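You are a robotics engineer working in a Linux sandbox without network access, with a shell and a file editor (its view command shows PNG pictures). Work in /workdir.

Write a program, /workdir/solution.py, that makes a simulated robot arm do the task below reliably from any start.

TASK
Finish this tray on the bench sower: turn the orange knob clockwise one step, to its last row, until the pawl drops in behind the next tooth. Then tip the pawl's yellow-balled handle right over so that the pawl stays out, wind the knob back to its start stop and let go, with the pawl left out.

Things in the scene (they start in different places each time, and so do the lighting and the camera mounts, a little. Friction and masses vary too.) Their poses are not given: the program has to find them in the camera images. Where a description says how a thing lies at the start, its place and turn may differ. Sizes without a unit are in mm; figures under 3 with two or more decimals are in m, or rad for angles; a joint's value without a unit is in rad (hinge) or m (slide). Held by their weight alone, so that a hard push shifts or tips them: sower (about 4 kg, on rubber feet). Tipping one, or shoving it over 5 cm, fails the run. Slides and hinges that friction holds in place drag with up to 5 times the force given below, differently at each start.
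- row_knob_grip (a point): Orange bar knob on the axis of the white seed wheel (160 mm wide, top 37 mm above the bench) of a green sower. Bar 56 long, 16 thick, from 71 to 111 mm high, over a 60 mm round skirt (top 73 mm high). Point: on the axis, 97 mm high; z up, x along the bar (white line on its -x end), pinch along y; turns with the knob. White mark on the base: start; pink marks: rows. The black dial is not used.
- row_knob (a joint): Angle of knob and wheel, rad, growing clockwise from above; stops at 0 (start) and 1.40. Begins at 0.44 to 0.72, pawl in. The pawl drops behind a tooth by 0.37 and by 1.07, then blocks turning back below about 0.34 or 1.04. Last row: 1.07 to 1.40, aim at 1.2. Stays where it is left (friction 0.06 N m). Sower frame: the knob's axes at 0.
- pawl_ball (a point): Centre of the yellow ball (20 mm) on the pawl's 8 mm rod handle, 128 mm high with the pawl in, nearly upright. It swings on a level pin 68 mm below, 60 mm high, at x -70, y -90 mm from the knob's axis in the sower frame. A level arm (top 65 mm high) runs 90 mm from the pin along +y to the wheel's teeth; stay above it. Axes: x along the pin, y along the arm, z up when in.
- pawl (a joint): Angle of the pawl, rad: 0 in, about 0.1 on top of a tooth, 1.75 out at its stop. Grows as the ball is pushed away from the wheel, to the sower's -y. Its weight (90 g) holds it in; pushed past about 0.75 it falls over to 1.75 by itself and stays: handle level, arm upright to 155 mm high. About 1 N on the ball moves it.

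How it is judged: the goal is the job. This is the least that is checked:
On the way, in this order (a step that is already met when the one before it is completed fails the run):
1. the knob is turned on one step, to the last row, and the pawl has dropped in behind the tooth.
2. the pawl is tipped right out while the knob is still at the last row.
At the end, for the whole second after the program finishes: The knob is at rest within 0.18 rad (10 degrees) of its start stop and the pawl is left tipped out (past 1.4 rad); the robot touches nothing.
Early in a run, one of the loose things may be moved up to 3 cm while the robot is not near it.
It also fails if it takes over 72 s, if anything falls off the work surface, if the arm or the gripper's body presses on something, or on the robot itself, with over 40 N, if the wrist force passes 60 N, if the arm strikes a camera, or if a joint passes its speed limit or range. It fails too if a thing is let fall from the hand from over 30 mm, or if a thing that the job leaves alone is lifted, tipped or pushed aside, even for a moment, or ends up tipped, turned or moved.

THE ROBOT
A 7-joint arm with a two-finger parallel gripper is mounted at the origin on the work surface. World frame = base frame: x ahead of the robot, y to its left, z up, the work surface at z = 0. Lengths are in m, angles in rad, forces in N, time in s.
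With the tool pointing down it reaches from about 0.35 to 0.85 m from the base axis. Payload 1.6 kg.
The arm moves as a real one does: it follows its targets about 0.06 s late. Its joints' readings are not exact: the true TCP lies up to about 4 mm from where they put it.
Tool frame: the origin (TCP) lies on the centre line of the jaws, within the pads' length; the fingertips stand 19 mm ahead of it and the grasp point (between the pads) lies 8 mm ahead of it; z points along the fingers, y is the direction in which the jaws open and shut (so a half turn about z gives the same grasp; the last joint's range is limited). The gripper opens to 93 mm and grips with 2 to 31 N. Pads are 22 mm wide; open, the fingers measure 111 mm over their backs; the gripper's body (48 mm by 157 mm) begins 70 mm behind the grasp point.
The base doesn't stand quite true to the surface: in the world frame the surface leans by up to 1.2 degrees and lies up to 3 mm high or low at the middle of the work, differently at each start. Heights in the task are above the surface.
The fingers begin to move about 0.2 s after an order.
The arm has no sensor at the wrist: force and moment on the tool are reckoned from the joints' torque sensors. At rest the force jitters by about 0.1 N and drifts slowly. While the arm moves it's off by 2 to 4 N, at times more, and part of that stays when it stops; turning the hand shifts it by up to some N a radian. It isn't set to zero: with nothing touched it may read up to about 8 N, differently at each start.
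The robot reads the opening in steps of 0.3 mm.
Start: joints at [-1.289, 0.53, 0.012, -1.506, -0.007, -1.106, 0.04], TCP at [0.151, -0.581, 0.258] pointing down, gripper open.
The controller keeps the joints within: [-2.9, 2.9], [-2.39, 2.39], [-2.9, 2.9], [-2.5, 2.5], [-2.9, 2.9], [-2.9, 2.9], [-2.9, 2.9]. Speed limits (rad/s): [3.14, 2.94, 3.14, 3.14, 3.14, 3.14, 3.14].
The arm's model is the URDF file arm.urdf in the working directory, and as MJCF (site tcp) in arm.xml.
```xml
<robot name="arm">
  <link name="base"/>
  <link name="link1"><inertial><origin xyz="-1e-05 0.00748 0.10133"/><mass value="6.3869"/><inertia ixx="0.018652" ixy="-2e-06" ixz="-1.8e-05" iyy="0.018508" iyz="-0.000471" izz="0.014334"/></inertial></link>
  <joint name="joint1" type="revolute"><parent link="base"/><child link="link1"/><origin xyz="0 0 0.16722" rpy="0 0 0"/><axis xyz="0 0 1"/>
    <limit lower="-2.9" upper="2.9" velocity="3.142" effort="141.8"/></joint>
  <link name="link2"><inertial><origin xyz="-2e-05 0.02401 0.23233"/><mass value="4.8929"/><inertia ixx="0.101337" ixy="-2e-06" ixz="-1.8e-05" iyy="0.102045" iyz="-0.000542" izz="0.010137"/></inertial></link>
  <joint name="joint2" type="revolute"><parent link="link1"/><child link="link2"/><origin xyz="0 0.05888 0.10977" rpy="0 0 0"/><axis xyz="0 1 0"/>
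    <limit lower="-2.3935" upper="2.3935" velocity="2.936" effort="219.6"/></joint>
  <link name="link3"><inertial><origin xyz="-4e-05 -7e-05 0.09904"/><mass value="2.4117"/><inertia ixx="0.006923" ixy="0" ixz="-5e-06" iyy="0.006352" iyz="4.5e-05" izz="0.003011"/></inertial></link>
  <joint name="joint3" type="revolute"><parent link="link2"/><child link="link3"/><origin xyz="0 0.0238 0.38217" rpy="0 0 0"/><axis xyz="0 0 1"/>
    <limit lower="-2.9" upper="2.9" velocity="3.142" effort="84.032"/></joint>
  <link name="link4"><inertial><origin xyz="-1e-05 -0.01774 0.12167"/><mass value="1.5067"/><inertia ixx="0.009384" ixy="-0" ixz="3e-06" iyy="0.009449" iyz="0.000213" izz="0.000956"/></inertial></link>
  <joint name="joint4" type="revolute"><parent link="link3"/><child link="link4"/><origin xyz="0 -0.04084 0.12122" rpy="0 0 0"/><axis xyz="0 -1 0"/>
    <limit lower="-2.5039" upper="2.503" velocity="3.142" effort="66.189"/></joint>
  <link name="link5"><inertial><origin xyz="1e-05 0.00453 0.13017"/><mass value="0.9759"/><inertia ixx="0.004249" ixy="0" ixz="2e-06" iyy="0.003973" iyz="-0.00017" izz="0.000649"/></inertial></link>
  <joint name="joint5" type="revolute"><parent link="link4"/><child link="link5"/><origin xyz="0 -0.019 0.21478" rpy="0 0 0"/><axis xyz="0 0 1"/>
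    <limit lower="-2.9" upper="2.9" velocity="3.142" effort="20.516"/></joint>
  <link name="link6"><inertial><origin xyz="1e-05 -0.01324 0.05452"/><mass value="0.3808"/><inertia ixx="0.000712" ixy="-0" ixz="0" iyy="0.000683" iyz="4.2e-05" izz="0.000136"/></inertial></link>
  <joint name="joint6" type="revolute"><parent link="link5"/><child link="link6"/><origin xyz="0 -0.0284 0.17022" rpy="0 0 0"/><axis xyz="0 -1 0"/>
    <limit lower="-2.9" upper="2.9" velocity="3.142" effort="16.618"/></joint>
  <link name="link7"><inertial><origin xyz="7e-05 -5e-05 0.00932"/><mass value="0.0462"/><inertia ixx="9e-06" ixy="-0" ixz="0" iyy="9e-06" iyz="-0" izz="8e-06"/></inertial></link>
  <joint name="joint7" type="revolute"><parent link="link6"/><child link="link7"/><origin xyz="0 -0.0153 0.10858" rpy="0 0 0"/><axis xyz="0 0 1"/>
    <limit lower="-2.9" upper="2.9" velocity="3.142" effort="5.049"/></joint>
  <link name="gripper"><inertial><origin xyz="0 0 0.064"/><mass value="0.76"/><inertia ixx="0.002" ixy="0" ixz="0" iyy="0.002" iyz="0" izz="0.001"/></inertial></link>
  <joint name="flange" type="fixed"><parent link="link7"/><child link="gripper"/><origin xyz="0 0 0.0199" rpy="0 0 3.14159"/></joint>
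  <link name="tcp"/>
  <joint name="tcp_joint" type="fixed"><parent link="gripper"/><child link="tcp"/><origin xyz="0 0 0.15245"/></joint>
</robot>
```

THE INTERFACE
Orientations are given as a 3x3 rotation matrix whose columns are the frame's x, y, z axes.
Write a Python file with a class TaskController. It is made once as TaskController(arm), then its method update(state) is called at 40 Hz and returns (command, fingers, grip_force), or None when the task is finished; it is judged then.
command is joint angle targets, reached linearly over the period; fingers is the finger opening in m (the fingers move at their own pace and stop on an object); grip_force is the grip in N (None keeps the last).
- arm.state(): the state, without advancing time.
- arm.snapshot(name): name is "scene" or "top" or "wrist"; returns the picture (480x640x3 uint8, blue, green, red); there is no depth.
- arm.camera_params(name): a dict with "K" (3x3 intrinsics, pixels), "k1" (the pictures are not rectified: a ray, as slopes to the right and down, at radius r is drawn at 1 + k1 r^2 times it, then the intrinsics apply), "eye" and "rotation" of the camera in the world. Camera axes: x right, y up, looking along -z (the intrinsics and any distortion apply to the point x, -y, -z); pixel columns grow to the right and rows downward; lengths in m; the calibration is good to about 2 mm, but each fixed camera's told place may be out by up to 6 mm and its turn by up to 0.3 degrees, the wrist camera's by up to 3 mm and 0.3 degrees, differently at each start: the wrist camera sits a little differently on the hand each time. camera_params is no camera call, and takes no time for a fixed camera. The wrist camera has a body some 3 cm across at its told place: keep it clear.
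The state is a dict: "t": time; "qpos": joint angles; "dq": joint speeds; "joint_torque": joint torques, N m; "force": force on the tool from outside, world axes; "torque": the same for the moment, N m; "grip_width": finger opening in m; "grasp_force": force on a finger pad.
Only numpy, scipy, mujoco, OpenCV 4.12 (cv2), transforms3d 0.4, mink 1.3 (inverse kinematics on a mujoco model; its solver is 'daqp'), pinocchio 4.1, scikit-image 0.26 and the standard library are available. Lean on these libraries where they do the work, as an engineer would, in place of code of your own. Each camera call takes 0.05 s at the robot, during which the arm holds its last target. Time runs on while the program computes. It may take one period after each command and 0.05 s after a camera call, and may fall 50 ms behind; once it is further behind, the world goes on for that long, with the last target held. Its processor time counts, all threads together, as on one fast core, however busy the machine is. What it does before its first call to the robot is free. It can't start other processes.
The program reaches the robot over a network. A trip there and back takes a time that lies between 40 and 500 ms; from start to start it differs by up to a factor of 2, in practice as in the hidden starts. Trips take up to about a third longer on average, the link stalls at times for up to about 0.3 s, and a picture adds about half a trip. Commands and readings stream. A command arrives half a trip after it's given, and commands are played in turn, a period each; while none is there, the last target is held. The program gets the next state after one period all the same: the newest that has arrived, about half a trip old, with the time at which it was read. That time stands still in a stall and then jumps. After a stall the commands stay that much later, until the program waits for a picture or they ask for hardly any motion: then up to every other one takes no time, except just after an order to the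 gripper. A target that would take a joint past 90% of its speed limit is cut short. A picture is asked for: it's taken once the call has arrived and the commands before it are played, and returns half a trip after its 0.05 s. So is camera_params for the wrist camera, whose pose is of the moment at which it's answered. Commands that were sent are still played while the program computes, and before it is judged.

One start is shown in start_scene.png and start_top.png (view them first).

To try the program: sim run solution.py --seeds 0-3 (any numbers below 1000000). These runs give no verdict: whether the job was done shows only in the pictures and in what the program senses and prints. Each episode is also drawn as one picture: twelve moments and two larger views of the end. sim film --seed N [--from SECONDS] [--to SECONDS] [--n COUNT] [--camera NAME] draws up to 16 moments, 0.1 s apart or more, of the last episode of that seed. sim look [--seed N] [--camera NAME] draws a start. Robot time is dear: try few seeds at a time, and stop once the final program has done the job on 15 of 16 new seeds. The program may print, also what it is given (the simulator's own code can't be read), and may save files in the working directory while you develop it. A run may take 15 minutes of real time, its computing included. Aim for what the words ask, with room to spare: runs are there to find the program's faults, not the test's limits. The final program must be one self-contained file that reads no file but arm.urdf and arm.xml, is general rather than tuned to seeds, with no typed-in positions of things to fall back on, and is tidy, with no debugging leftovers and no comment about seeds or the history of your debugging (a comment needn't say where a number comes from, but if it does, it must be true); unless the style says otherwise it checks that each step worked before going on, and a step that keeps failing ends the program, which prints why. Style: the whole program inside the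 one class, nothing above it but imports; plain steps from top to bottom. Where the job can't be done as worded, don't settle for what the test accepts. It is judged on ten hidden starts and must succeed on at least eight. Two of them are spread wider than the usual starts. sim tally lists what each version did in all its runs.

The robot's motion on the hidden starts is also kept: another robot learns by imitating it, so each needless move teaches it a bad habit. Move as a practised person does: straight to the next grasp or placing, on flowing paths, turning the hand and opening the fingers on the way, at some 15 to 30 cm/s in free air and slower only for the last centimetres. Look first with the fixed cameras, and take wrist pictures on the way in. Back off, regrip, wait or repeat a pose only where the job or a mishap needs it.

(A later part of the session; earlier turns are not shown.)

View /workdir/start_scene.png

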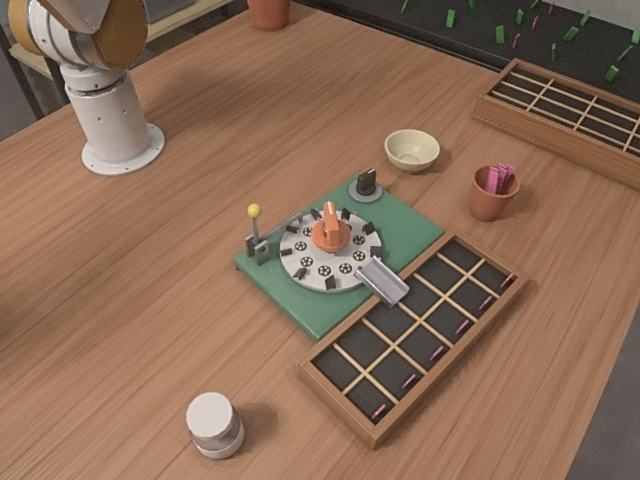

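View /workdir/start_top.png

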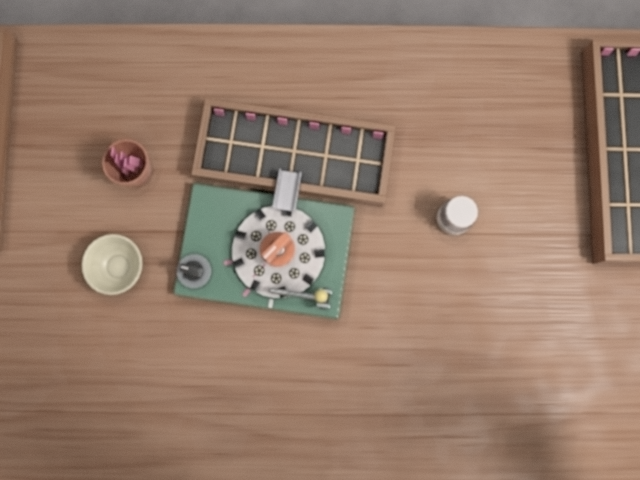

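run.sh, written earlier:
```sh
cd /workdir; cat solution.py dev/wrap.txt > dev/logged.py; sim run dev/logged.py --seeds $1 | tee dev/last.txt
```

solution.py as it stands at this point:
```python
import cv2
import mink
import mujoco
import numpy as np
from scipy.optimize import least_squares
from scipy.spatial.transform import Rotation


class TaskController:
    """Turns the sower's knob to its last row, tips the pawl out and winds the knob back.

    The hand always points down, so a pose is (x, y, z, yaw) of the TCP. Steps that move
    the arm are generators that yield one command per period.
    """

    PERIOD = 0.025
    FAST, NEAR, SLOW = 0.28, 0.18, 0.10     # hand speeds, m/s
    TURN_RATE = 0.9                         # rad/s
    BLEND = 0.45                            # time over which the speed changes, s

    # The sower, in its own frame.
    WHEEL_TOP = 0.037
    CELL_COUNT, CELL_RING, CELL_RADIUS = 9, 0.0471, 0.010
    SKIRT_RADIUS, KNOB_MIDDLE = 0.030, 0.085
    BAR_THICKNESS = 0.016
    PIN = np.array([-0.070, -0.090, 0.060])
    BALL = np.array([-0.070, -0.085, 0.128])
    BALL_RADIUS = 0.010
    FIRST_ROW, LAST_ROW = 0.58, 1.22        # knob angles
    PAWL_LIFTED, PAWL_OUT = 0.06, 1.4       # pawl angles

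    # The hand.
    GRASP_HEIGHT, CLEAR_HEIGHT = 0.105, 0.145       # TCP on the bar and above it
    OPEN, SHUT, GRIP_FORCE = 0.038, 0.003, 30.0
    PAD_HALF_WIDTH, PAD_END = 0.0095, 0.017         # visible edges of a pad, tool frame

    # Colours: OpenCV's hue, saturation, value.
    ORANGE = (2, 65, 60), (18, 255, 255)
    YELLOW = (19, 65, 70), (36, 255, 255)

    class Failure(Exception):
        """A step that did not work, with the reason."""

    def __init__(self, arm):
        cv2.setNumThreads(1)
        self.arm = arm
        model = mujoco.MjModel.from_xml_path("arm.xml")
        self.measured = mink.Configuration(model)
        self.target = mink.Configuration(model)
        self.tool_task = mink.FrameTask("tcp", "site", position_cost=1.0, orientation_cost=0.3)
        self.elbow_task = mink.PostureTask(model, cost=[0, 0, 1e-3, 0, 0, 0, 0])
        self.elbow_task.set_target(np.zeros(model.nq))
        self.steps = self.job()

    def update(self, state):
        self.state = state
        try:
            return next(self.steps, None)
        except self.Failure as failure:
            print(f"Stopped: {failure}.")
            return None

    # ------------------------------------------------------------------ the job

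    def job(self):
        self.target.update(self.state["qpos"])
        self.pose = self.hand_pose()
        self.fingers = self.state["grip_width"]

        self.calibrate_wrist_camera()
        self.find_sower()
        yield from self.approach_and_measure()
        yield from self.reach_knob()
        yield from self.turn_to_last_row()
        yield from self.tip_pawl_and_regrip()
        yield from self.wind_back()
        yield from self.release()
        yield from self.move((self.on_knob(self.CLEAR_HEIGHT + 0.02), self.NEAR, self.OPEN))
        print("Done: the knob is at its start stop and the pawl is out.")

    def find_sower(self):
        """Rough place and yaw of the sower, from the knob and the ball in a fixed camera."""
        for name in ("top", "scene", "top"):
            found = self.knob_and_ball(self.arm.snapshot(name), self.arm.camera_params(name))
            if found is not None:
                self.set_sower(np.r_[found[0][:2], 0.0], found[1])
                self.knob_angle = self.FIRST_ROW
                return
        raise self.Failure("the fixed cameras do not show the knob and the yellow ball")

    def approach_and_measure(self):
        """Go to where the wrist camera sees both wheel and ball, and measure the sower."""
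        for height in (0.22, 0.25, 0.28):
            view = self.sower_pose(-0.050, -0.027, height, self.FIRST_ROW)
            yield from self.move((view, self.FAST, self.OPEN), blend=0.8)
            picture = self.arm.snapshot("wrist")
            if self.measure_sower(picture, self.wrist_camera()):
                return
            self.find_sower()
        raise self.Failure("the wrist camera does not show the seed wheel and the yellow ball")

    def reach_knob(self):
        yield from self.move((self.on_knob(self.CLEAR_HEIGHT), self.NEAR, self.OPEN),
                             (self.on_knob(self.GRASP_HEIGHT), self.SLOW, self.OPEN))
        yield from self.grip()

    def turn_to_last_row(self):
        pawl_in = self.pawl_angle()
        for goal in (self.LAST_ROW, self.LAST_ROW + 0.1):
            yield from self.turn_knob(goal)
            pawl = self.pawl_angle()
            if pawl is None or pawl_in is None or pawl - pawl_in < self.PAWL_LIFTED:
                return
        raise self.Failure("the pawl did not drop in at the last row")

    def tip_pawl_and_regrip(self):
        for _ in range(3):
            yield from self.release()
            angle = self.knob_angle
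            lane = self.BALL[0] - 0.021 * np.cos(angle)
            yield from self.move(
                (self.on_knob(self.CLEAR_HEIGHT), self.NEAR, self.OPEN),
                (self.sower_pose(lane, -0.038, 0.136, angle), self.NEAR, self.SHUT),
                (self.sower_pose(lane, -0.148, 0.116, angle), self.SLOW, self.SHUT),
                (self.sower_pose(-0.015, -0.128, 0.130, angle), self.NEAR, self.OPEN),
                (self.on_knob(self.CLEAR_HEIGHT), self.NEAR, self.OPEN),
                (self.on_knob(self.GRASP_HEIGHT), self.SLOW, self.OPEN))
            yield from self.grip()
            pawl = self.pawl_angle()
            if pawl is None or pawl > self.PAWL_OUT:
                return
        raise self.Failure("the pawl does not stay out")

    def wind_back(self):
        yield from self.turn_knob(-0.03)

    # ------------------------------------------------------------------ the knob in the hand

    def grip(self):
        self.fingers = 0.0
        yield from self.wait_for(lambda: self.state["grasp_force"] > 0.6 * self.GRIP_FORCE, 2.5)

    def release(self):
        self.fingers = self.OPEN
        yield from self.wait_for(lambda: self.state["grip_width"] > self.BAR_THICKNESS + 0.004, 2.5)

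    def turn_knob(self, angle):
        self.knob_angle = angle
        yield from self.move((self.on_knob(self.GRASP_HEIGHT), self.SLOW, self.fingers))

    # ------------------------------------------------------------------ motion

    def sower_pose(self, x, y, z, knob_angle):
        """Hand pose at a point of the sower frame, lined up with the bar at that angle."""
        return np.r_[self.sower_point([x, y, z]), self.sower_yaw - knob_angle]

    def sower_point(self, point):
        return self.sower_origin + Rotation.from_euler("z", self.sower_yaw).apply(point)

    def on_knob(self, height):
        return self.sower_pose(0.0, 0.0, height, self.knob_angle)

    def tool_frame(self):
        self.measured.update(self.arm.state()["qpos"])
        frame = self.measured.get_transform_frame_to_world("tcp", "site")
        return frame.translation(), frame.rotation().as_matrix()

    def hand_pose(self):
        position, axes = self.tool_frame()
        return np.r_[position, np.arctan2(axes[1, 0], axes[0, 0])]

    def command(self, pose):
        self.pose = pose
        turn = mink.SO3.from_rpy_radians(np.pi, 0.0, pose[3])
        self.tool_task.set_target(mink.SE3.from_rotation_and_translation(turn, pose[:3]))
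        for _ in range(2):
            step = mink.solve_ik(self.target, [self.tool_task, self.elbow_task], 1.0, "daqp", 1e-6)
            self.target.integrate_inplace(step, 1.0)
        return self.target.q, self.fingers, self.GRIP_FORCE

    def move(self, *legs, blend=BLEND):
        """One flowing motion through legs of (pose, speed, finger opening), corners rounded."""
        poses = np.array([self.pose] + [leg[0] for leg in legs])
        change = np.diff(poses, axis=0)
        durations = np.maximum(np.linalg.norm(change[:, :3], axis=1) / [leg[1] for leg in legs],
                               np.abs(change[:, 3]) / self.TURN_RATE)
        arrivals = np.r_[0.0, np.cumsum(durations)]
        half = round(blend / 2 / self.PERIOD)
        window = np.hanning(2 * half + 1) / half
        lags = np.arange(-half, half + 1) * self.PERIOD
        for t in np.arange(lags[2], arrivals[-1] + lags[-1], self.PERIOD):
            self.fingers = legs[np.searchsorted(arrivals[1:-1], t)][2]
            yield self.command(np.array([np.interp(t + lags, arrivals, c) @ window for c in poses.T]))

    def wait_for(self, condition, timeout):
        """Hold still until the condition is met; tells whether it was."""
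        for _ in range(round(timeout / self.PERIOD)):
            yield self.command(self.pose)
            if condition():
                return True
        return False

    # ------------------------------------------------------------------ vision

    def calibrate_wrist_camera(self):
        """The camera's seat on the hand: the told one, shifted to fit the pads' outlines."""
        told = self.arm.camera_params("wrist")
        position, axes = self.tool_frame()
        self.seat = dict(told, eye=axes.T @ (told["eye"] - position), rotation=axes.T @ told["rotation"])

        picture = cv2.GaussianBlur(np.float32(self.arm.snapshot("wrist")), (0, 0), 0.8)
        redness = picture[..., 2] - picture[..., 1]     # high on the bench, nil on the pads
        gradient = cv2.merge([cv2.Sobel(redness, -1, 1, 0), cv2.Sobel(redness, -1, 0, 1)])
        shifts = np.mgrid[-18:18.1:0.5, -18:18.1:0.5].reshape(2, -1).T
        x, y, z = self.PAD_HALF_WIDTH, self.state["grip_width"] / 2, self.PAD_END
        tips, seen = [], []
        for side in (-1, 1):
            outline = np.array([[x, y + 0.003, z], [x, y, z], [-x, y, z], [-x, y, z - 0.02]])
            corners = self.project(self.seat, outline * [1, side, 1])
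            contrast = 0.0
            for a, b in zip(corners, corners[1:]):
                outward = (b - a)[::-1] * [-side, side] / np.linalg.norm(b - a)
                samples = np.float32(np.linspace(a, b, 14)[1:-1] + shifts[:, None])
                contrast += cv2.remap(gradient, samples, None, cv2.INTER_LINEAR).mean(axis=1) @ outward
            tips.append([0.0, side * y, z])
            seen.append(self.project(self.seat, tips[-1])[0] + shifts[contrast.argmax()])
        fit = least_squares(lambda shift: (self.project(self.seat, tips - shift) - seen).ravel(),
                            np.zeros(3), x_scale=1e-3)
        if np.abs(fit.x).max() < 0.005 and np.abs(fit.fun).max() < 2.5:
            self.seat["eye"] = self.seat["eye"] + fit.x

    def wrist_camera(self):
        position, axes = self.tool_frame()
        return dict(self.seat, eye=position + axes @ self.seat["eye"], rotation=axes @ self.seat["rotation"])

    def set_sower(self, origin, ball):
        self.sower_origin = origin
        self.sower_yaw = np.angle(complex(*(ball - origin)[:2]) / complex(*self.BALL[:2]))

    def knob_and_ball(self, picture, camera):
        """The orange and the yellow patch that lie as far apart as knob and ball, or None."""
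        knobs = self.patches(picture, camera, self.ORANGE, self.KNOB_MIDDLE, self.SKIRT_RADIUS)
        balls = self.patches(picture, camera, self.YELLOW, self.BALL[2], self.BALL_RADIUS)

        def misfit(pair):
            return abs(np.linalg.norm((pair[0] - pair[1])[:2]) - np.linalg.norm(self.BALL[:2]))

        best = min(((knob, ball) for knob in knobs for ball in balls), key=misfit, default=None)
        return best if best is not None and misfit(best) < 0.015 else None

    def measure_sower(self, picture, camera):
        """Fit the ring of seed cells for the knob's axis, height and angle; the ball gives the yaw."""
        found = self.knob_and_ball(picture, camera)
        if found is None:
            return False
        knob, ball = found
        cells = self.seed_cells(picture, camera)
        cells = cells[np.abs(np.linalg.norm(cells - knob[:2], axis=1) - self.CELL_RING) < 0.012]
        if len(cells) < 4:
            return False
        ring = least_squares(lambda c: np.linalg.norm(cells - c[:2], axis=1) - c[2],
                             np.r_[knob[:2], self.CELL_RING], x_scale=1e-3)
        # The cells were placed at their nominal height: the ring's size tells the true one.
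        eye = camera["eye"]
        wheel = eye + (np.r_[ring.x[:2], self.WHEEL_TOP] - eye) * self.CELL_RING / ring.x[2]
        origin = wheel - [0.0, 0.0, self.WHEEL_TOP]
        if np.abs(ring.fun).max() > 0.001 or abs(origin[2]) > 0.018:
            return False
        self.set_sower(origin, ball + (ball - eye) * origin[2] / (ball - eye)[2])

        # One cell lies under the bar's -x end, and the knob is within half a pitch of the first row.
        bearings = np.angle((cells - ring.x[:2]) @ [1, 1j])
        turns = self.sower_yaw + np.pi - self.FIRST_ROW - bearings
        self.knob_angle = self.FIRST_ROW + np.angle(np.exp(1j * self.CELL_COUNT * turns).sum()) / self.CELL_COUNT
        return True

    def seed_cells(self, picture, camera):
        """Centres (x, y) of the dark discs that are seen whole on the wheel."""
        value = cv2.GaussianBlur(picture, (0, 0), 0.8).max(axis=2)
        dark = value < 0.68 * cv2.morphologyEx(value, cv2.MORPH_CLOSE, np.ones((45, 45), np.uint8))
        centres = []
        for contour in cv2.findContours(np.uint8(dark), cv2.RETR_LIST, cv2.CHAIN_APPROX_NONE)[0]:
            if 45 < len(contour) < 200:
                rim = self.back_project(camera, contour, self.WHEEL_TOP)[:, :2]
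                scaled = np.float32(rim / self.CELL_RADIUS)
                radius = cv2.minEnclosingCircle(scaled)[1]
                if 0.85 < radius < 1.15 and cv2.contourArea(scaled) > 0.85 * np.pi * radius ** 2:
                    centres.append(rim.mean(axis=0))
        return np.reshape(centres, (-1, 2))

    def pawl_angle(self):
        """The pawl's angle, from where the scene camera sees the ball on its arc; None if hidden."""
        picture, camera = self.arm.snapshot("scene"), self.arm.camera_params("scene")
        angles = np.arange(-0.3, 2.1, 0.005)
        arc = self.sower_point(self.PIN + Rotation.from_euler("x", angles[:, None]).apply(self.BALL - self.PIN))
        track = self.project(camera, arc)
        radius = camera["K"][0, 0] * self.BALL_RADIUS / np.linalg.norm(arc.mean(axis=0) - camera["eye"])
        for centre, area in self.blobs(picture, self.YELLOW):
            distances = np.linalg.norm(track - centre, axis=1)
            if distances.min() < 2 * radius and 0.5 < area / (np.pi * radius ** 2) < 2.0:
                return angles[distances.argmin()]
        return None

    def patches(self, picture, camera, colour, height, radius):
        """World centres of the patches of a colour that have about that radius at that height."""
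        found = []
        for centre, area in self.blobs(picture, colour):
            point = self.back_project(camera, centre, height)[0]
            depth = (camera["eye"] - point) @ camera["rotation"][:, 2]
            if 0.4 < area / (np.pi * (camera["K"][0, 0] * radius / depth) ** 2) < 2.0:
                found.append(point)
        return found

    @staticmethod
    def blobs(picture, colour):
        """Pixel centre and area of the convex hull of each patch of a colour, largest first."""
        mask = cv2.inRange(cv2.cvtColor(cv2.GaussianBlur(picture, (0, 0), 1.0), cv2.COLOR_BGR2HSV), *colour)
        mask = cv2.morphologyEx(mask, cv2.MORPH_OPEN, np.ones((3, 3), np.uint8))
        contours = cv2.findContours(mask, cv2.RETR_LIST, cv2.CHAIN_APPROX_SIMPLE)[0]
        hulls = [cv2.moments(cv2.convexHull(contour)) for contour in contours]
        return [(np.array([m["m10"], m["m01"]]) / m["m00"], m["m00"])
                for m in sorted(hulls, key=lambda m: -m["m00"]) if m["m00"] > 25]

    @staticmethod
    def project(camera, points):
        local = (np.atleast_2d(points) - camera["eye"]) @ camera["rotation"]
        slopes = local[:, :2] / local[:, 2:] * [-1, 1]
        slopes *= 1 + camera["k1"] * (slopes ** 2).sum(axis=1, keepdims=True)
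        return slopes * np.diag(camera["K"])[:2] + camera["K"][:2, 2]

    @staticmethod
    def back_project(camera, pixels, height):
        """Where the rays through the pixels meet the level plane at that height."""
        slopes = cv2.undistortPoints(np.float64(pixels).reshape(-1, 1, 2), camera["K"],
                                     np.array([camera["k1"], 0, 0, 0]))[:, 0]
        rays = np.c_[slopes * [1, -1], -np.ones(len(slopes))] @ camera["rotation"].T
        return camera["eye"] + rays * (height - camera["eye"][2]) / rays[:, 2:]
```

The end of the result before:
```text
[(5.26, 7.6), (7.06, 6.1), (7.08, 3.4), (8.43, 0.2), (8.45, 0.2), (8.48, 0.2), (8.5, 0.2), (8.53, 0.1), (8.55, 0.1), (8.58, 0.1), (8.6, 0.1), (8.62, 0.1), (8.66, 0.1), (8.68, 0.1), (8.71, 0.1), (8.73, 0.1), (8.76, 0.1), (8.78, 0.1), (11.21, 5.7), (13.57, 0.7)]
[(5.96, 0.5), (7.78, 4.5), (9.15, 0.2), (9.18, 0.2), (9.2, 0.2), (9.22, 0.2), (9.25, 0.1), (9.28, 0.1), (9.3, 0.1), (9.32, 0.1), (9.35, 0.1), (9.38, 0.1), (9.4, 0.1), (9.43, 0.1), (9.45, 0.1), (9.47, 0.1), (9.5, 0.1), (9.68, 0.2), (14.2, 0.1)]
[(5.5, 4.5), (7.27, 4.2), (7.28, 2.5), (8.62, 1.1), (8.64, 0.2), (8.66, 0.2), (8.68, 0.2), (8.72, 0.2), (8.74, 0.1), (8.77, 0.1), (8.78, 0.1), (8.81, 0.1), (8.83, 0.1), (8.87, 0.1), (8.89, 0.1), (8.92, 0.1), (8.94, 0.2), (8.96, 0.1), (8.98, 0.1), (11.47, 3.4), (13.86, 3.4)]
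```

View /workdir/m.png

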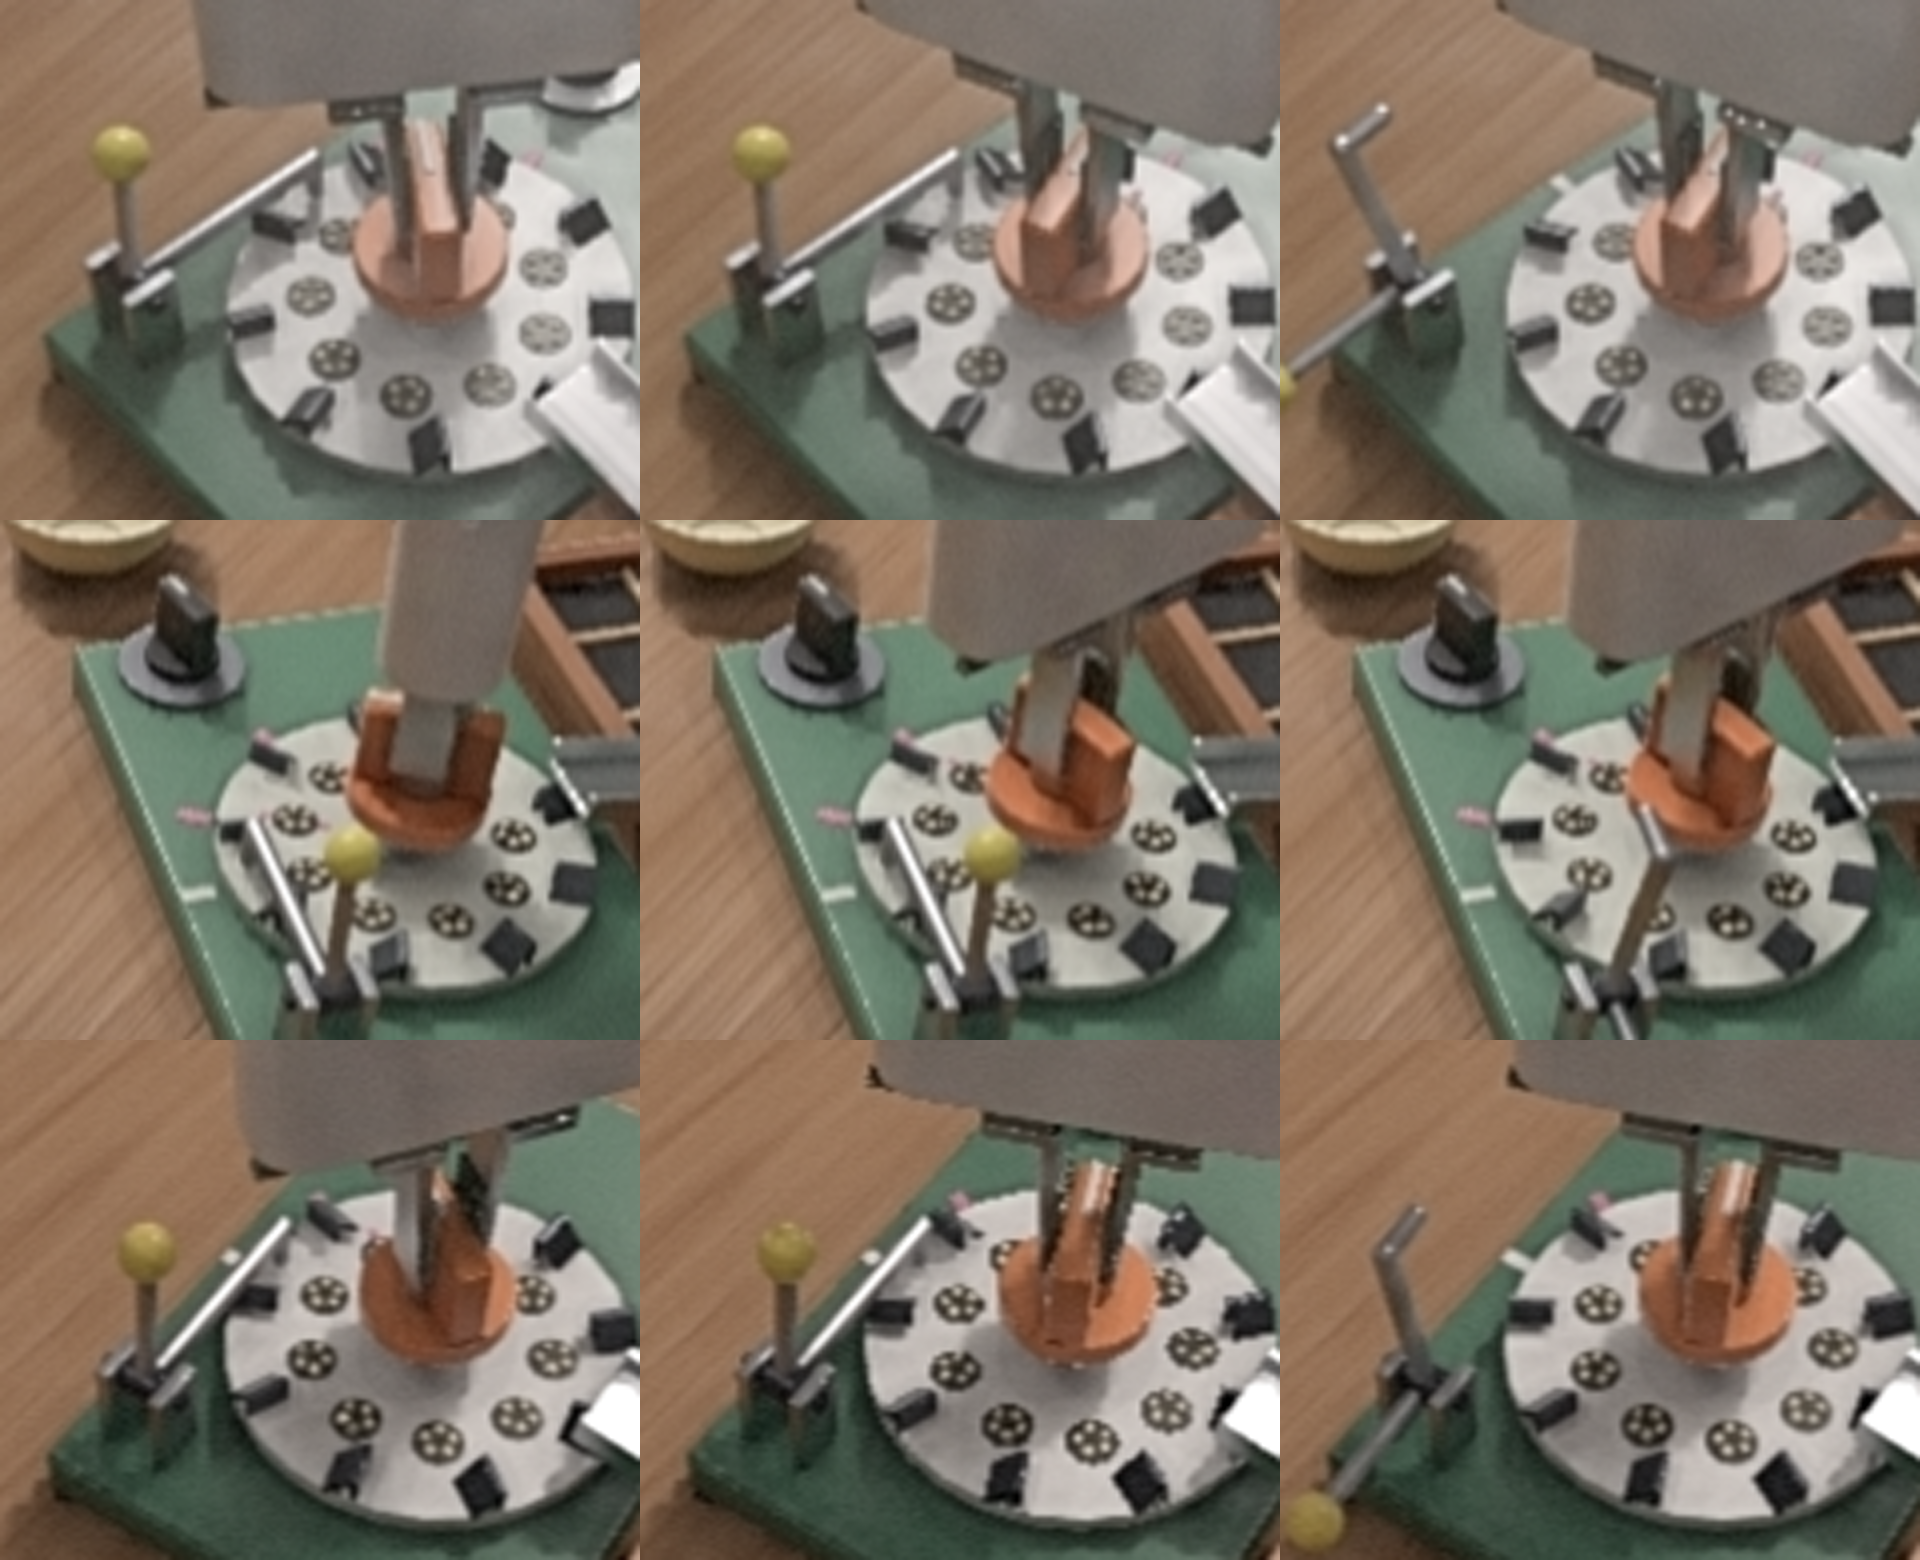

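```bash
cd /workdir; python3 - <<'E'
s=open('solution.py').read()
a=s.index("    def job(self):");b=s.index("    # ------------------------------------------------------------------ motion")
s=s[:a]+'''    def job(self):
        self.target.update(self.state["qpos"])
        self.pose = self.hand_pose()
        self.fingers = self.state["grip_width"]

        self.calibrate_wrist_camera()
        self.find_sower()
        yield from self.take_knob()
        yield from self.turn_to_last_row()
        yield from self.tip_pawl_and_take_knob()
        yield from self.wind_back()
        yield from self.release()
        yield from self.move((self.on_knob(self.CLEAR_HEIGHT + 0.02), self.NEAR, self.OPEN))
        print("Done: the pawl is tipped out and the knob is back at its start stop.")

    def find_sower(self):
        """Rough place and yaw of the sower, from the knob and the ball in a fixed camera."""
        for name in ("top", "scene", "top"):
            found = self.knob_and_ball(*self.look(name))
            if found is not None:
                knob, ball = found
                self.set_sower(np.r_[knob[:2], 0.0], ball)
                return
        raise self.Failure("the fixed cameras do not show the knob and the yellow ball")

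    def take_knob(self):
        """Measure the sower with the wrist camera on the way in, then pinch the bar."""
        for height in (0.22, 0.25, 0.28):
            view = self.sower_pose(-0.050, -0.027, height, self.FIRST_ROW)
            yield from self.move((view, self.FAST, self.OPEN), blend=0.8)
            if not self.measure_sower(*self.look("wrist")):
                trouble = "the wrist camera does not show the seed wheel and the yellow ball"
                continue
            yield from self.move(*self.legs_onto_knob())
            if (yield from self.grip()):
                return
            trouble = "the fingers do not close flat on the knob's bar"
            yield from self.release()
            yield from self.move((self.on_knob(height), self.NEAR, self.OPEN))
        raise self.Failure(trouble)

    def turn_to_last_row(self):
        """The pawl has dropped in when its ball is back where it stood before the turn."""
        before = self.pawl_angle("scene")
        for goal in (self.LAST_ROW, self.LAST_ROW + 0.1):
            yield from self.turn_knob(goal)
            after = self.pawl_angle("scene")
            if not self.holds_bar() or self.hand_angle() < self.LAST_ROW - 0.07:
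                continue
            if before is None or after is None:
                print("The ball is hidden: only the knob's angle says that the pawl has dropped in.")
                return
            if after - before < self.PAWL_LIFTED:
                return
        raise self.Failure("the knob is not at the last row with the pawl dropped in")

    def tip_pawl_and_take_knob(self):
        """Sweep the ball over with the shut fingers and loop round the raised arm to the knob."""
        angle = self.knob_angle
        lane = self.BALL[0] - self.PUSH_REACH * np.cos(angle)
        for _ in range(3):
            yield from self.release()
            yield from self.move(
                (self.on_knob(self.CLEAR_HEIGHT), self.NEAR, self.OPEN),
                (self.sower_pose(lane, -0.038, 0.136, angle), self.NEAR, self.SHUT),
                (self.sower_pose(lane, -0.148, 0.116, angle), self.SLOW, self.SHUT),
                (self.sower_pose(-0.012, -0.130, 0.130, angle), self.NEAR, self.OPEN),
                *self.legs_onto_knob())
            if not (yield from self.grip()):
                raise self.Failure("the fingers do not close flat on the bar at the last row")
            pawl = self.pawl_angle("scene")
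            if pawl is None:
                pawl = self.pawl_angle("top")
            if pawl is None:
                print("The ball is hidden: only winding back can tell that the pawl is out.")
                return
            if pawl > self.PAWL_OVER:
                return
        raise self.Failure("the pawl does not stay out")

    def wind_back(self):
        """Wind back until the start stop is felt as a moment beyond the knob's own drag."""
        moments = yield from self.turn_knob(-0.02)
        at_stop = np.median(moments[len(moments) // 2:]) - self.STOP_MOMENT
        for further in (-0.06, -0.10, None):
            if (yield from self.wait_for(lambda: self.moment() < at_stop and self.hand_angle() < 0.1, 1.0)):
                return
            if further is not None:
                yield from self.turn_knob(further)
        raise self.Failure("the knob's start stop was not felt")

    # ------------------------------------------------------------------ the knob in the hand

    def legs_onto_knob(self):
        return ((self.on_knob(self.CLEAR_HEIGHT), self.NEAR, self.OPEN),
                (self.on_knob(self.GRASP_HEIGHT), self.SLOW, self.OPEN))

    def grip(self):
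        self.fingers = 0.0
        return (yield from self.wait_for(self.holds_bar, 2.5))

    def release(self):
        self.fingers = self.OPEN
        if not (yield from self.wait_for(lambda: self.state["grip_width"] > self.BAR_THICKNESS + 0.004, 2.5)):
            raise self.Failure("the fingers do not open")

    def turn_knob(self, angle):
        """Turn the held knob, giving up if it jams away from its start stop; returns the moments felt."""
        self.knob_angle = angle
        moments = [self.moment()]
        for command in self.move((self.on_knob(self.GRASP_HEIGHT), self.SLOW, self.fingers)):
            yield command
            moments.append(self.moment())
            if abs(np.median(moments[-5:]) - moments[0]) > self.JAM_MOMENT and self.hand_angle() > 0.1:
                raise self.Failure(f"the knob jams at {self.hand_angle():.2f} rad")
        return moments

    def holds_bar(self):
        return (abs(self.state["grip_width"] - self.BAR_THICKNESS) < 0.002
                and self.state["grasp_force"] > 0.4 * self.GRIP_FORCE)

    def hand_angle(self):
        """The knob angle that the hand's measured yaw stands for."""
        return self.sower_yaw - self.hand_pose()[3]

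    def moment(self):
        return self.state["torque"][2]

'''+s[b:]
def rep(a,b):
    global s
    assert s.count(a)==1,a
    s=s.replace(a,b)
rep('''    PAWL_LIFTED, PAWL_OUT = 0.06, 1.4       # pawl angles
''','''    PAWL_LIFTED, PAWL_OVER = 0.06, 1.2      # pawl angles: on a tooth, and well past tipping over
    STOP_MOMENT, JAM_MOMENT = 0.3, 1.8      # N m
''')
rep("0.105, 0.145       #","0.110, 0.145       #")
rep('''    PAD_HALF_WIDTH,''','''    PUSH_REACH = 0.021                              # from the TCP to a ball that the pads' sides touch
    PAD_HALF_WIDTH,''')
rep('self.measured.update(self.arm.state()["qpos"])','self.measured.update(self.state["qpos"])')
rep('''    def wrist_camera(self):
        position, axes = self.tool_frame()
        return dict(self.seat, eye=position + axes @ self.seat["eye"], rotation=axes @ self.seat["rotation"])
''','''    def look(self, name):
        """A picture and the parameters of the camera that took it."""
        picture = self.arm.snapshot(name)
        self.state = self.arm.state()
        if name != "wrist":
            return picture, self.arm.camera_params(name)
        position, axes = self.tool_frame()
        return picture, dict(self.seat, eye=position + axes @ self.seat["eye"],
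                             rotation=axes @ self.seat["rotation"])
''')
rep('''    def pawl_angle(self):
        """The pawl's angle, from where the scene camera sees the ball on its arc; None if hidden."""
        picture, camera = self.arm.snapshot("scene"), self.arm.camera_params("scene")''','''    def pawl_angle(self, name):
        """The pawl's angle, from where a fixed camera sees the ball on its arc; None if hidden."""
        picture, camera = self.look(name)''')
open('solution.py','w').write(s)
w=open('dev/wrap.txt').read()
w=w.replace("p=self.arm.snapshot('wrist'); c=self.wrist_camera(); self.arm.snapshot('scene')","self.arm.snapshot('top'); self.arm.snapshot('scene'); p,c=self.look('wrist')").replace("self.pawl_angle()","self.pawl_angle('scene')")
w=w.replace("print('measure',r,","print('t %.2f'%self.state['t'],'measure',r,")
open('dev/wrap.txt','w').write(w)
E
bash dev/run.sh 0,2,3 || true; python3 dev/plot.py $(grep -o '/workdir/data/r_.*pkl' dev/last.txt)
```

View /workdir/m.png

```text
seed 0: ran (16.2 s)
  peaks (forces smoothed over 0.04 s; joint_speed as a share of its limit): {'wrist_N': 6.96, 'joint_speed': 0.3}
  printed:
    t 3.58 measure True [ 0.4982 -0.0051  0.0011] shift [-8.3  0.1  1.1] yaw -0.154 d 0.015 knob 0.594
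    t 5.41 pawl -0.035 w 15.8
    t 6.67 pawl -0.035 w 15.8
    t 11.29 pawl 1.62 w 15.8
    Done: the pawl is tipped out and the knob is back at its start stop.
    END knob 0.001 axis moved [-0.3 -0.7 -0.1]
    t 14.86 pawl 1.615 w 37.9
    /workdir/data/r_498_-5_1799214244.pkl
seed 2: ran (16.46 s)
  peaks (forces smoothed over 0.04 s; joint_speed as a share of its limit): {'wrist_N': 4.09, 'joint_speed': 0.29}
  printed:
    t 3.82 measure True [ 0.571   0.0371 -0.0014] shift [-10.7  -1.1  -1.4] yaw 0.082 d 0.009 knob 0.630
    t 5.67 pawl -0.08 w 15.8
    t 6.92 pawl -0.075 w 15.8
    t 11.58 pawl 1.73 w 15.8
    Done: the pawl is tipped out and the knob is back at its start stop.
    END knob -0.003 axis moved [ 0.2 -0.2 -0.3]
    t 15.12 pawl 1.725 w 37.9
    /workdir/data/r_571_37_1799214244.pkl
seed 3: stopped at 3.84 s: the program stopped with an error, or used up its computing time (3.84 s)
  peaks (forces smoothed over 0.04 s; joint_speed as a share of its limit): {'wrist_N': 0.64, 'joint_speed': 0.18}
  printed:
    Traceback (most recent call last):
      File "/workdir/dev/logged.py", line 410, in update
        r=super().update(st)
      File "/workdir/dev/logged.py", line 60, in update
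        return next(self.steps, None)
      File "/workdir/dev/logged.py", line 74, in job
        yield from self.take_knob()
      File "/workdir/dev/logged.py", line 97, in take_knob
        if not self.measure_sower(*self.look("wrist")):
               ~~~~~~~~~~~~~~~~~~^^^^^^^^^^^^^^^^^^^^^
      File "/workdir/dev/logged.py", line 408, in measure_sower
        print('t %.2f'%self.state['t'],'measure',r,self.sower_origin.round(4),'shift',((self.sower_origin-o)*1e3).round(1),'yaw %.3f d %.3f knob %.3f'%(self.sower_yaw,self.sower_yaw-y,self.knob_angle)); return r
                                                                                                                                                                                        ^^^^^^^^^^^^^^^
    AttributeError: 'TaskController' object has no attribute 'knob_angle'
seed 0 drawn, picture: /workdir/pics/film_11_0.png
seed 2 drawn, picture: /workdir/pics/film_11_2.png
seed 3 drawn, picture: /workdir/pics/film_11_3.png
3 run
```

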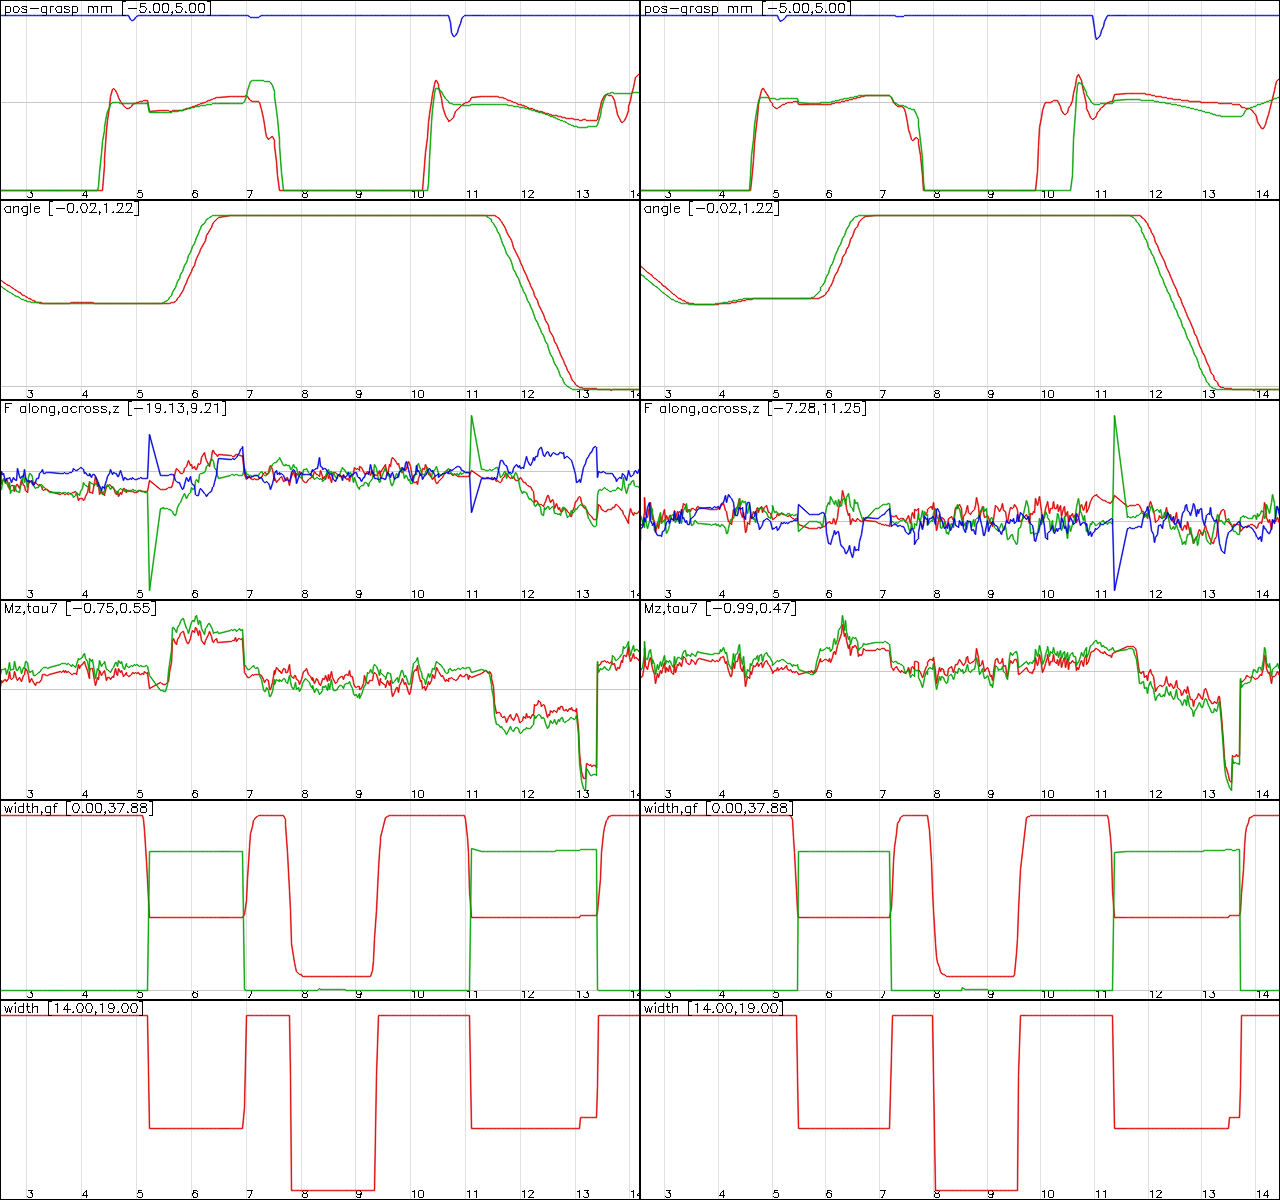

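```bash
cd /workdir; sed -i 's/self.sower_yaw-y,self.knob_angle/self.sower_yaw-y,getattr(self,"knob_angle",-1)/' dev/wrap.txt; sed -i 's/0.110, 0.145       #/0.111, 0.145       #/' solution.py; bash dev/run.sh 3; python3 -c "
import pickle,re,cv2,numpy as np,solution
T=solution.TaskController(None)
D=pickle.load(open(re.findall('/workdir/data/r_.*pkl',open('dev/last.txt').read())[0],'rb'))
p,c=D['ev'][0];print(T.knob_and_ball(p,c),T.seed_cells(p,c),T.blobs(p,T.YELLOW),T.blobs(p,T.ORANGE))
h=cv2.cvtColor(cv2.GaussianBlur(p,(0,0),1),cv2.COLOR_BGR2HSV);v=p.copy();v[cv2.inRange(h,*T.ORANGE)>0]=(0,0,255);v[cv2.inRange(h,*T.YELLOW)>0]=(255,0,0)
value = cv2.GaussianBlur(p, (0, 0), 0.8).max(axis=2)
dark = value < 0.68 * cv2.morphologyEx(value, cv2.MORPH_CLOSE, np.ones((45, 45), np.uint8))
cv2.imwrite('m.png',np.hstack([p,v,np.dstack([dark*255]*3).astype(np.uint8)]))"
```

View /workdir/m.png

```text
seed 3: ran (17.92 s)
  peaks (forces smoothed over 0.04 s; joint_speed as a share of its limit): {'wrist_N': 5.93, 'joint_speed': 0.29}
  printed:
    t 3.81 measure False [ 0.6491 -0.0228  0.    ] shift [0. 0. 0.] yaw 0.051 d 0.000 knob -1.000
    t 4.85 measure True [ 0.6448 -0.0184 -0.0012] shift [-4.3  4.4 -1.2] yaw 0.072 d 0.021 knob 0.613
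    t 6.88 pawl -0.035 w 15.8
    t 8.18 pawl -0.03 w 15.8
    t 12.83 pawl 1.97 w 15.8
    Done: the pawl is tipped out and the knob is back at its start stop.
    END knob -0.007 axis moved [ 0.1 -0.6 -0.8]
    t 16.58 pawl 2.055 w 37.9
    /workdir/data/r_645_-18_1799214268.pkl
seed 3 drawn, picture: /workdir/pics/film_12_3.png
1 run
(array([ 0.48145218, -0.06381445,  0.085     ]), array([ 0.58195365, -0.10789774,  0.128     ])) [[ 0.59902438 -0.02615823]
 [ 0.61444045 -0.0541974 ]
 [ 0.66201029  0.02500343]
 [ 0.64416516 -0.06563241]
 [ 0.68603163  0.00404923]
 [ 0.67455193 -0.05525797]] [(array([471.37312947, 237.85306875]), 1537.0)] [(array([472.8073024, 253.8511796]), 154374.0), (array([108.90216276, 386.83352103]), 33298.5), (array([244.89255773, 198.33164002]), 10039.5), (array([457.67097552, 398.69954461]), 8161.5), (array([40.88331964, 33.31813202]), 2434.0), (array([49.05402694, 87.94504156]), 2326.0), (array([  7.       , 282.5735568]), 358.0), (array([260.86855346, 200.03144654]), 265.0), (array([243.67043315, 147.74387947]), 88.5), (array([627.59677419, 465.42473118]), 62.0), (array([ 13.925     , 118.27083333]), 40.0), (array([269.96045198, 401.97175141]), 29.5)]
```

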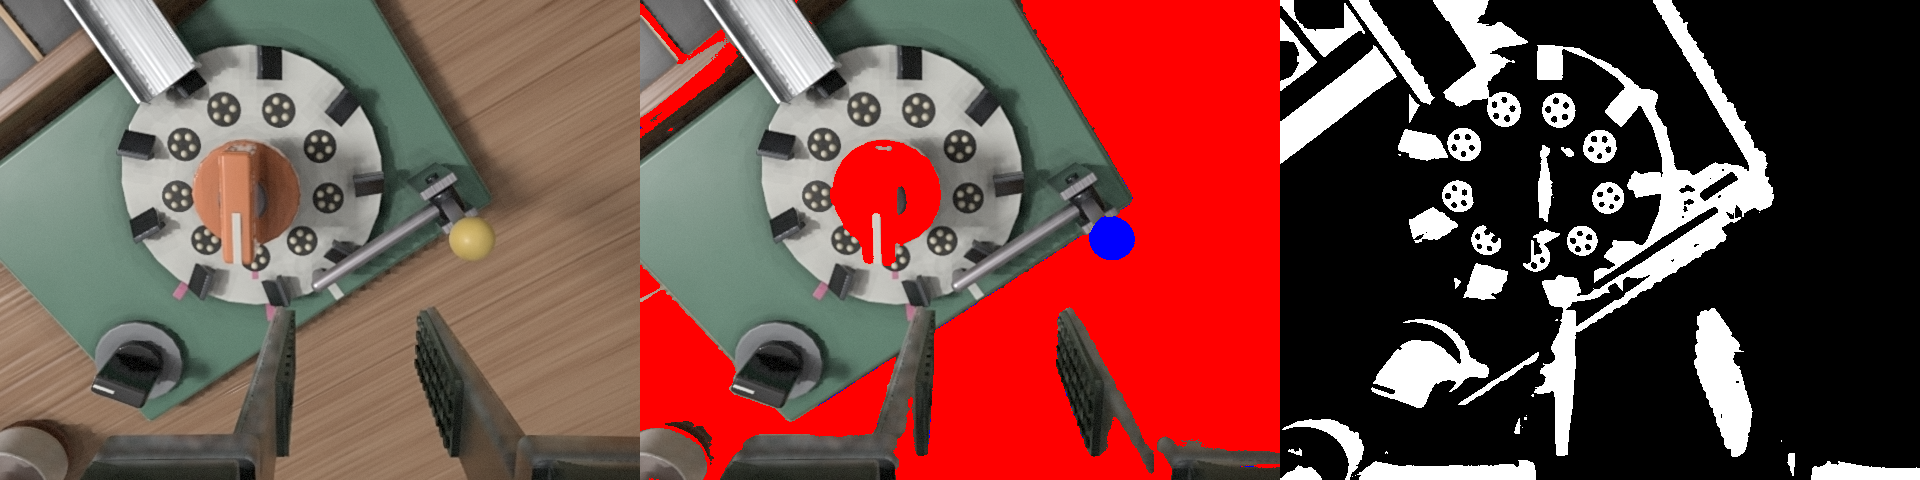

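```bash
cd /workdir; python3 - <<'E'
s=open('solution.py').read()
def rep(a,b):
    global s
    assert s.count(a)==1,a
    s=s.replace(a,b)
rep('''        contours = cv2.findContours(mask, cv2.RETR_LIST, cv2.CHAIN_APPROX_SIMPLE)[0]
        hulls = [cv2.moments(cv2.convexHull(contour)) for contour in contours]
''','''        contours = cv2.findContours(mask, cv2.RETR_LIST, cv2.CHAIN_APPROX_SIMPLE)[0]
        outlines = [c for c in contours if cv2.contourArea(c, oriented=True) < 0]    # holes run the other way
        hulls = [cv2.moments(cv2.convexHull(outline)) for outline in outlines]
''')
rep('''        """The orange and the yellow patch that lie as far apart as knob and ball, or None."""
        knobs = self.patches(picture, camera, self.ORANGE, self.KNOB_MIDDLE, self.SKIRT_RADIUS)
''','''        """An orange patch on the white wheel and a yellow one at the ball's distance, or None."""
        knobs = [knob for knob in self.patches(picture, camera, self.ORANGE, self.KNOB_MIDDLE, self.SKIRT_RADIUS)
                 if self.on_wheel(picture, camera, knob)]
''')
rep('''    def measure_sower(''','''    def on_wheel(self, picture, camera, point):
        """Whether the picture is colourless all round the point, as the wheel is."""
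        bearings = np.linspace(0, 2 * np.pi, 60)
        circle = point[:2] + 0.062 * np.c_[np.cos(bearings), np.sin(bearings)]
        pixels = self.project(camera, np.c_[circle, np.full(len(circle), self.WHEEL_TOP)])
        samples = cv2.remap(picture, np.float32(pixels[None]), None, cv2.INTER_LINEAR,
                            borderMode=cv2.BORDER_REPLICATE)
        return np.median(cv2.cvtColor(samples, cv2.COLOR_BGR2HSV)[..., 1]) < 50

    def measure_sower(''')
rep("(18, 255, 255)","(17, 255, 255)");rep("(19, 65, 70), (36,","(18, 58, 60), (38,")
rep("np.arange(-0.3, 2.1, 0.005)","np.arange(-0.4, 2.3, 0.005)")
open('solution.py','w').write(s)
E
for s in $(seq 30 89); do f=$(sim look --seed $s --camera top | awk '{print $2}'); mv $f looks/top_$s.png; done
cat > dev/off.py <<'E'
import pickle,glob,cv2,numpy as np,sys,time
sys.path.insert(0,'.');import solution
T=solution.TaskController(None)
P=pickle.load(open(sorted(glob.glob('data/p*'))[0],'rb'))
mods={'id':(1,1,1),'dark':(.6,.6,.6),'bright':(1.2,1.2,1.2),'warm':(.94,1,1.05),'cold':(1.06,1,.95),'green':(1,1.04,1)}
ap=lambda im,g:np.clip(im*np.array(g),0,255).astype(np.uint8)
for c in ('top','scene'):
  ref={}
  for k,g in mods.items():
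    bad=[];dev=[]
    for f in sorted(glob.glob(f'looks/{c}_*')):
        r=T.knob_and_ball(ap(cv2.imread(f),g),P[c][1])
        if r is None: bad.append(f[6:-4]);continue
        r=np.ravel(r);ref.setdefault(f,r);dev.append(abs(r-ref[f]).max())
    print(c,k,len(bad),bad[:8],'dev %.1f'%(1e3*max(dev)))
  A=np.array(list(ref.values()));d=np.linalg.norm(A[:,:2]-A[:,3:5],axis=1);y=np.angle(((A[:,3]-A[:,0])+1j*(A[:,4]-A[:,1]))/complex(-70,-85))
  print(A[:,:2].min(0),A[:,:2].max(0),d.min(),d.max(),y.min(),y.max())
  if c=='top': print([(f[10:-4],a[:2].round(2).tolist(),round(float(yy),2)) for f,a,yy in zip(ref,A,y) if abs(yy)>.55 or a[0]>.66 or a[0]<.47 or a[1]<-.1 or a[1]>.2])
for f in sorted(glob.glob('data/r_*')):
    p,c=pickle.load(open(f,'rb'))['ev'][0];o=[]
    for k,g in mods.items():
        t=time.process_time();ok=T.measure_sower(ap(p,g),c);o.append(np.r_[T.sower_origin*1e3,T.sower_yaw*100,T.knob_angle*100] if ok else np.full(5,np.nan))
    o=np.array(o);print(f,o[0].round(1),np.abs(o-o[0]).max(0).round(1),len(T.seed_cells(p,c)),'%.3f'%(time.process_time()-t))
E
python3 dev/off.py
```

```text
top id 0 [] dev 0.0
top dark 0 [] dev 1.6
top bright 0 [] dev 2.7
top warm 1 ['top_43'] dev 2.5
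top cold 46 ['top_10', 'top_12', 'top_13', 'top_14', 'top_15', 'top_16', 'top_18', 'top_22'] dev 2.2
top green 0 [] dev 89.3
[ 0.46655022 -0.16268849] [0.67670068 0.13811613] 0.10309949201305674 0.11196389269547544 -0.7417394956103442 0.6625937146896294
[('18', [0.64, 0.11], -0.63), ('27', [0.61, -0.1], 0.11), ('28', [0.54, 0.1], -0.63), ('30', [0.59, -0.12], 0.31), ('41', [0.61, 0.1], 0.66), ('42', [0.61, 0.09], 0.59), ('43', [0.67, -0.16], -0.04), ('44', [0.64, -0.13], 0.24), ('46', [0.67, -0.08], 0.07), ('47', [0.67, 0.08], -0.05), ('49', [0.47, -0.1], 0.2), ('50', [0.67, -0.02], -0.06), ('51', [0.56, -0.11], -0.72), ('55', [0.65, -0.0], -0.74), ('57', [0.68, 0.07], 0.09), ('67', [0.52, -0.1], -0.14), ('75', [0.55, -0.16], 0.43), ('80', [0.6, -0.13], -0.39), ('81', [0.58, -0.14], 0.29), ('86', [0.54, -0.15], -0.03), ('89', [0.56, 0.03], -0.57)]
scene id 2 ['scene_18', 'scene_28'] dev 0.0
scene dark 2 ['scene_18', 'scene_28'] dev 2.9
scene bright 2 ['scene_18', 'scene_28'] dev 1.2
scene warm 3 ['scene_12', 'scene_18', 'scene_28'] dev 120.1
scene cold 2 ['scene_18', 'scene_28'] dev 851.0
scene green 7 ['scene_12', 'scene_13', 'scene_15', 'scene_16', 'scene_18', 'scene_28', 'scene_8'] dev 2.2
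[ 0.47417566 -0.09910024] [0.66606657 0.12705138] 0.1019514789792577 0.1141589152891656 -0.5377626897968057 0.3326684794759608
data/r_498_-5_1799214110.pkl [498.2  -5.1   1.1 -15.4  59.3] [0.  0.1 1.1 0.3 0.4] 7 0.026
data/r_498_-5_1799214244.pkl [498.2  -5.1   1.1 -15.4  59.3] [0.  0.1 1.1 0.3 0.4] 7 0.026
data/r_571_37_1799214111.pkl [571.   37.1  -1.4   8.1  63. ] [0.  0.1 0.2 0.2 0.2] 7 0.025
data/r_571_37_1799214244.pkl [571.   37.1  -1.4   8.1  63. ] [0.  0.1 0.2 0.2 0.2] 7 0.025
data/r_594_183_1799214111.pkl [593.6 183.   -2.6  87.6  51.1] [0.  0.  0.2 1.3 1.3] 7 0.029
data/r_645_-18_1799214268.pkl [645.1 -18.4  -1.8   7.   61.1] [0.  0.  0.  0.2 0.3] 6 0.027
```

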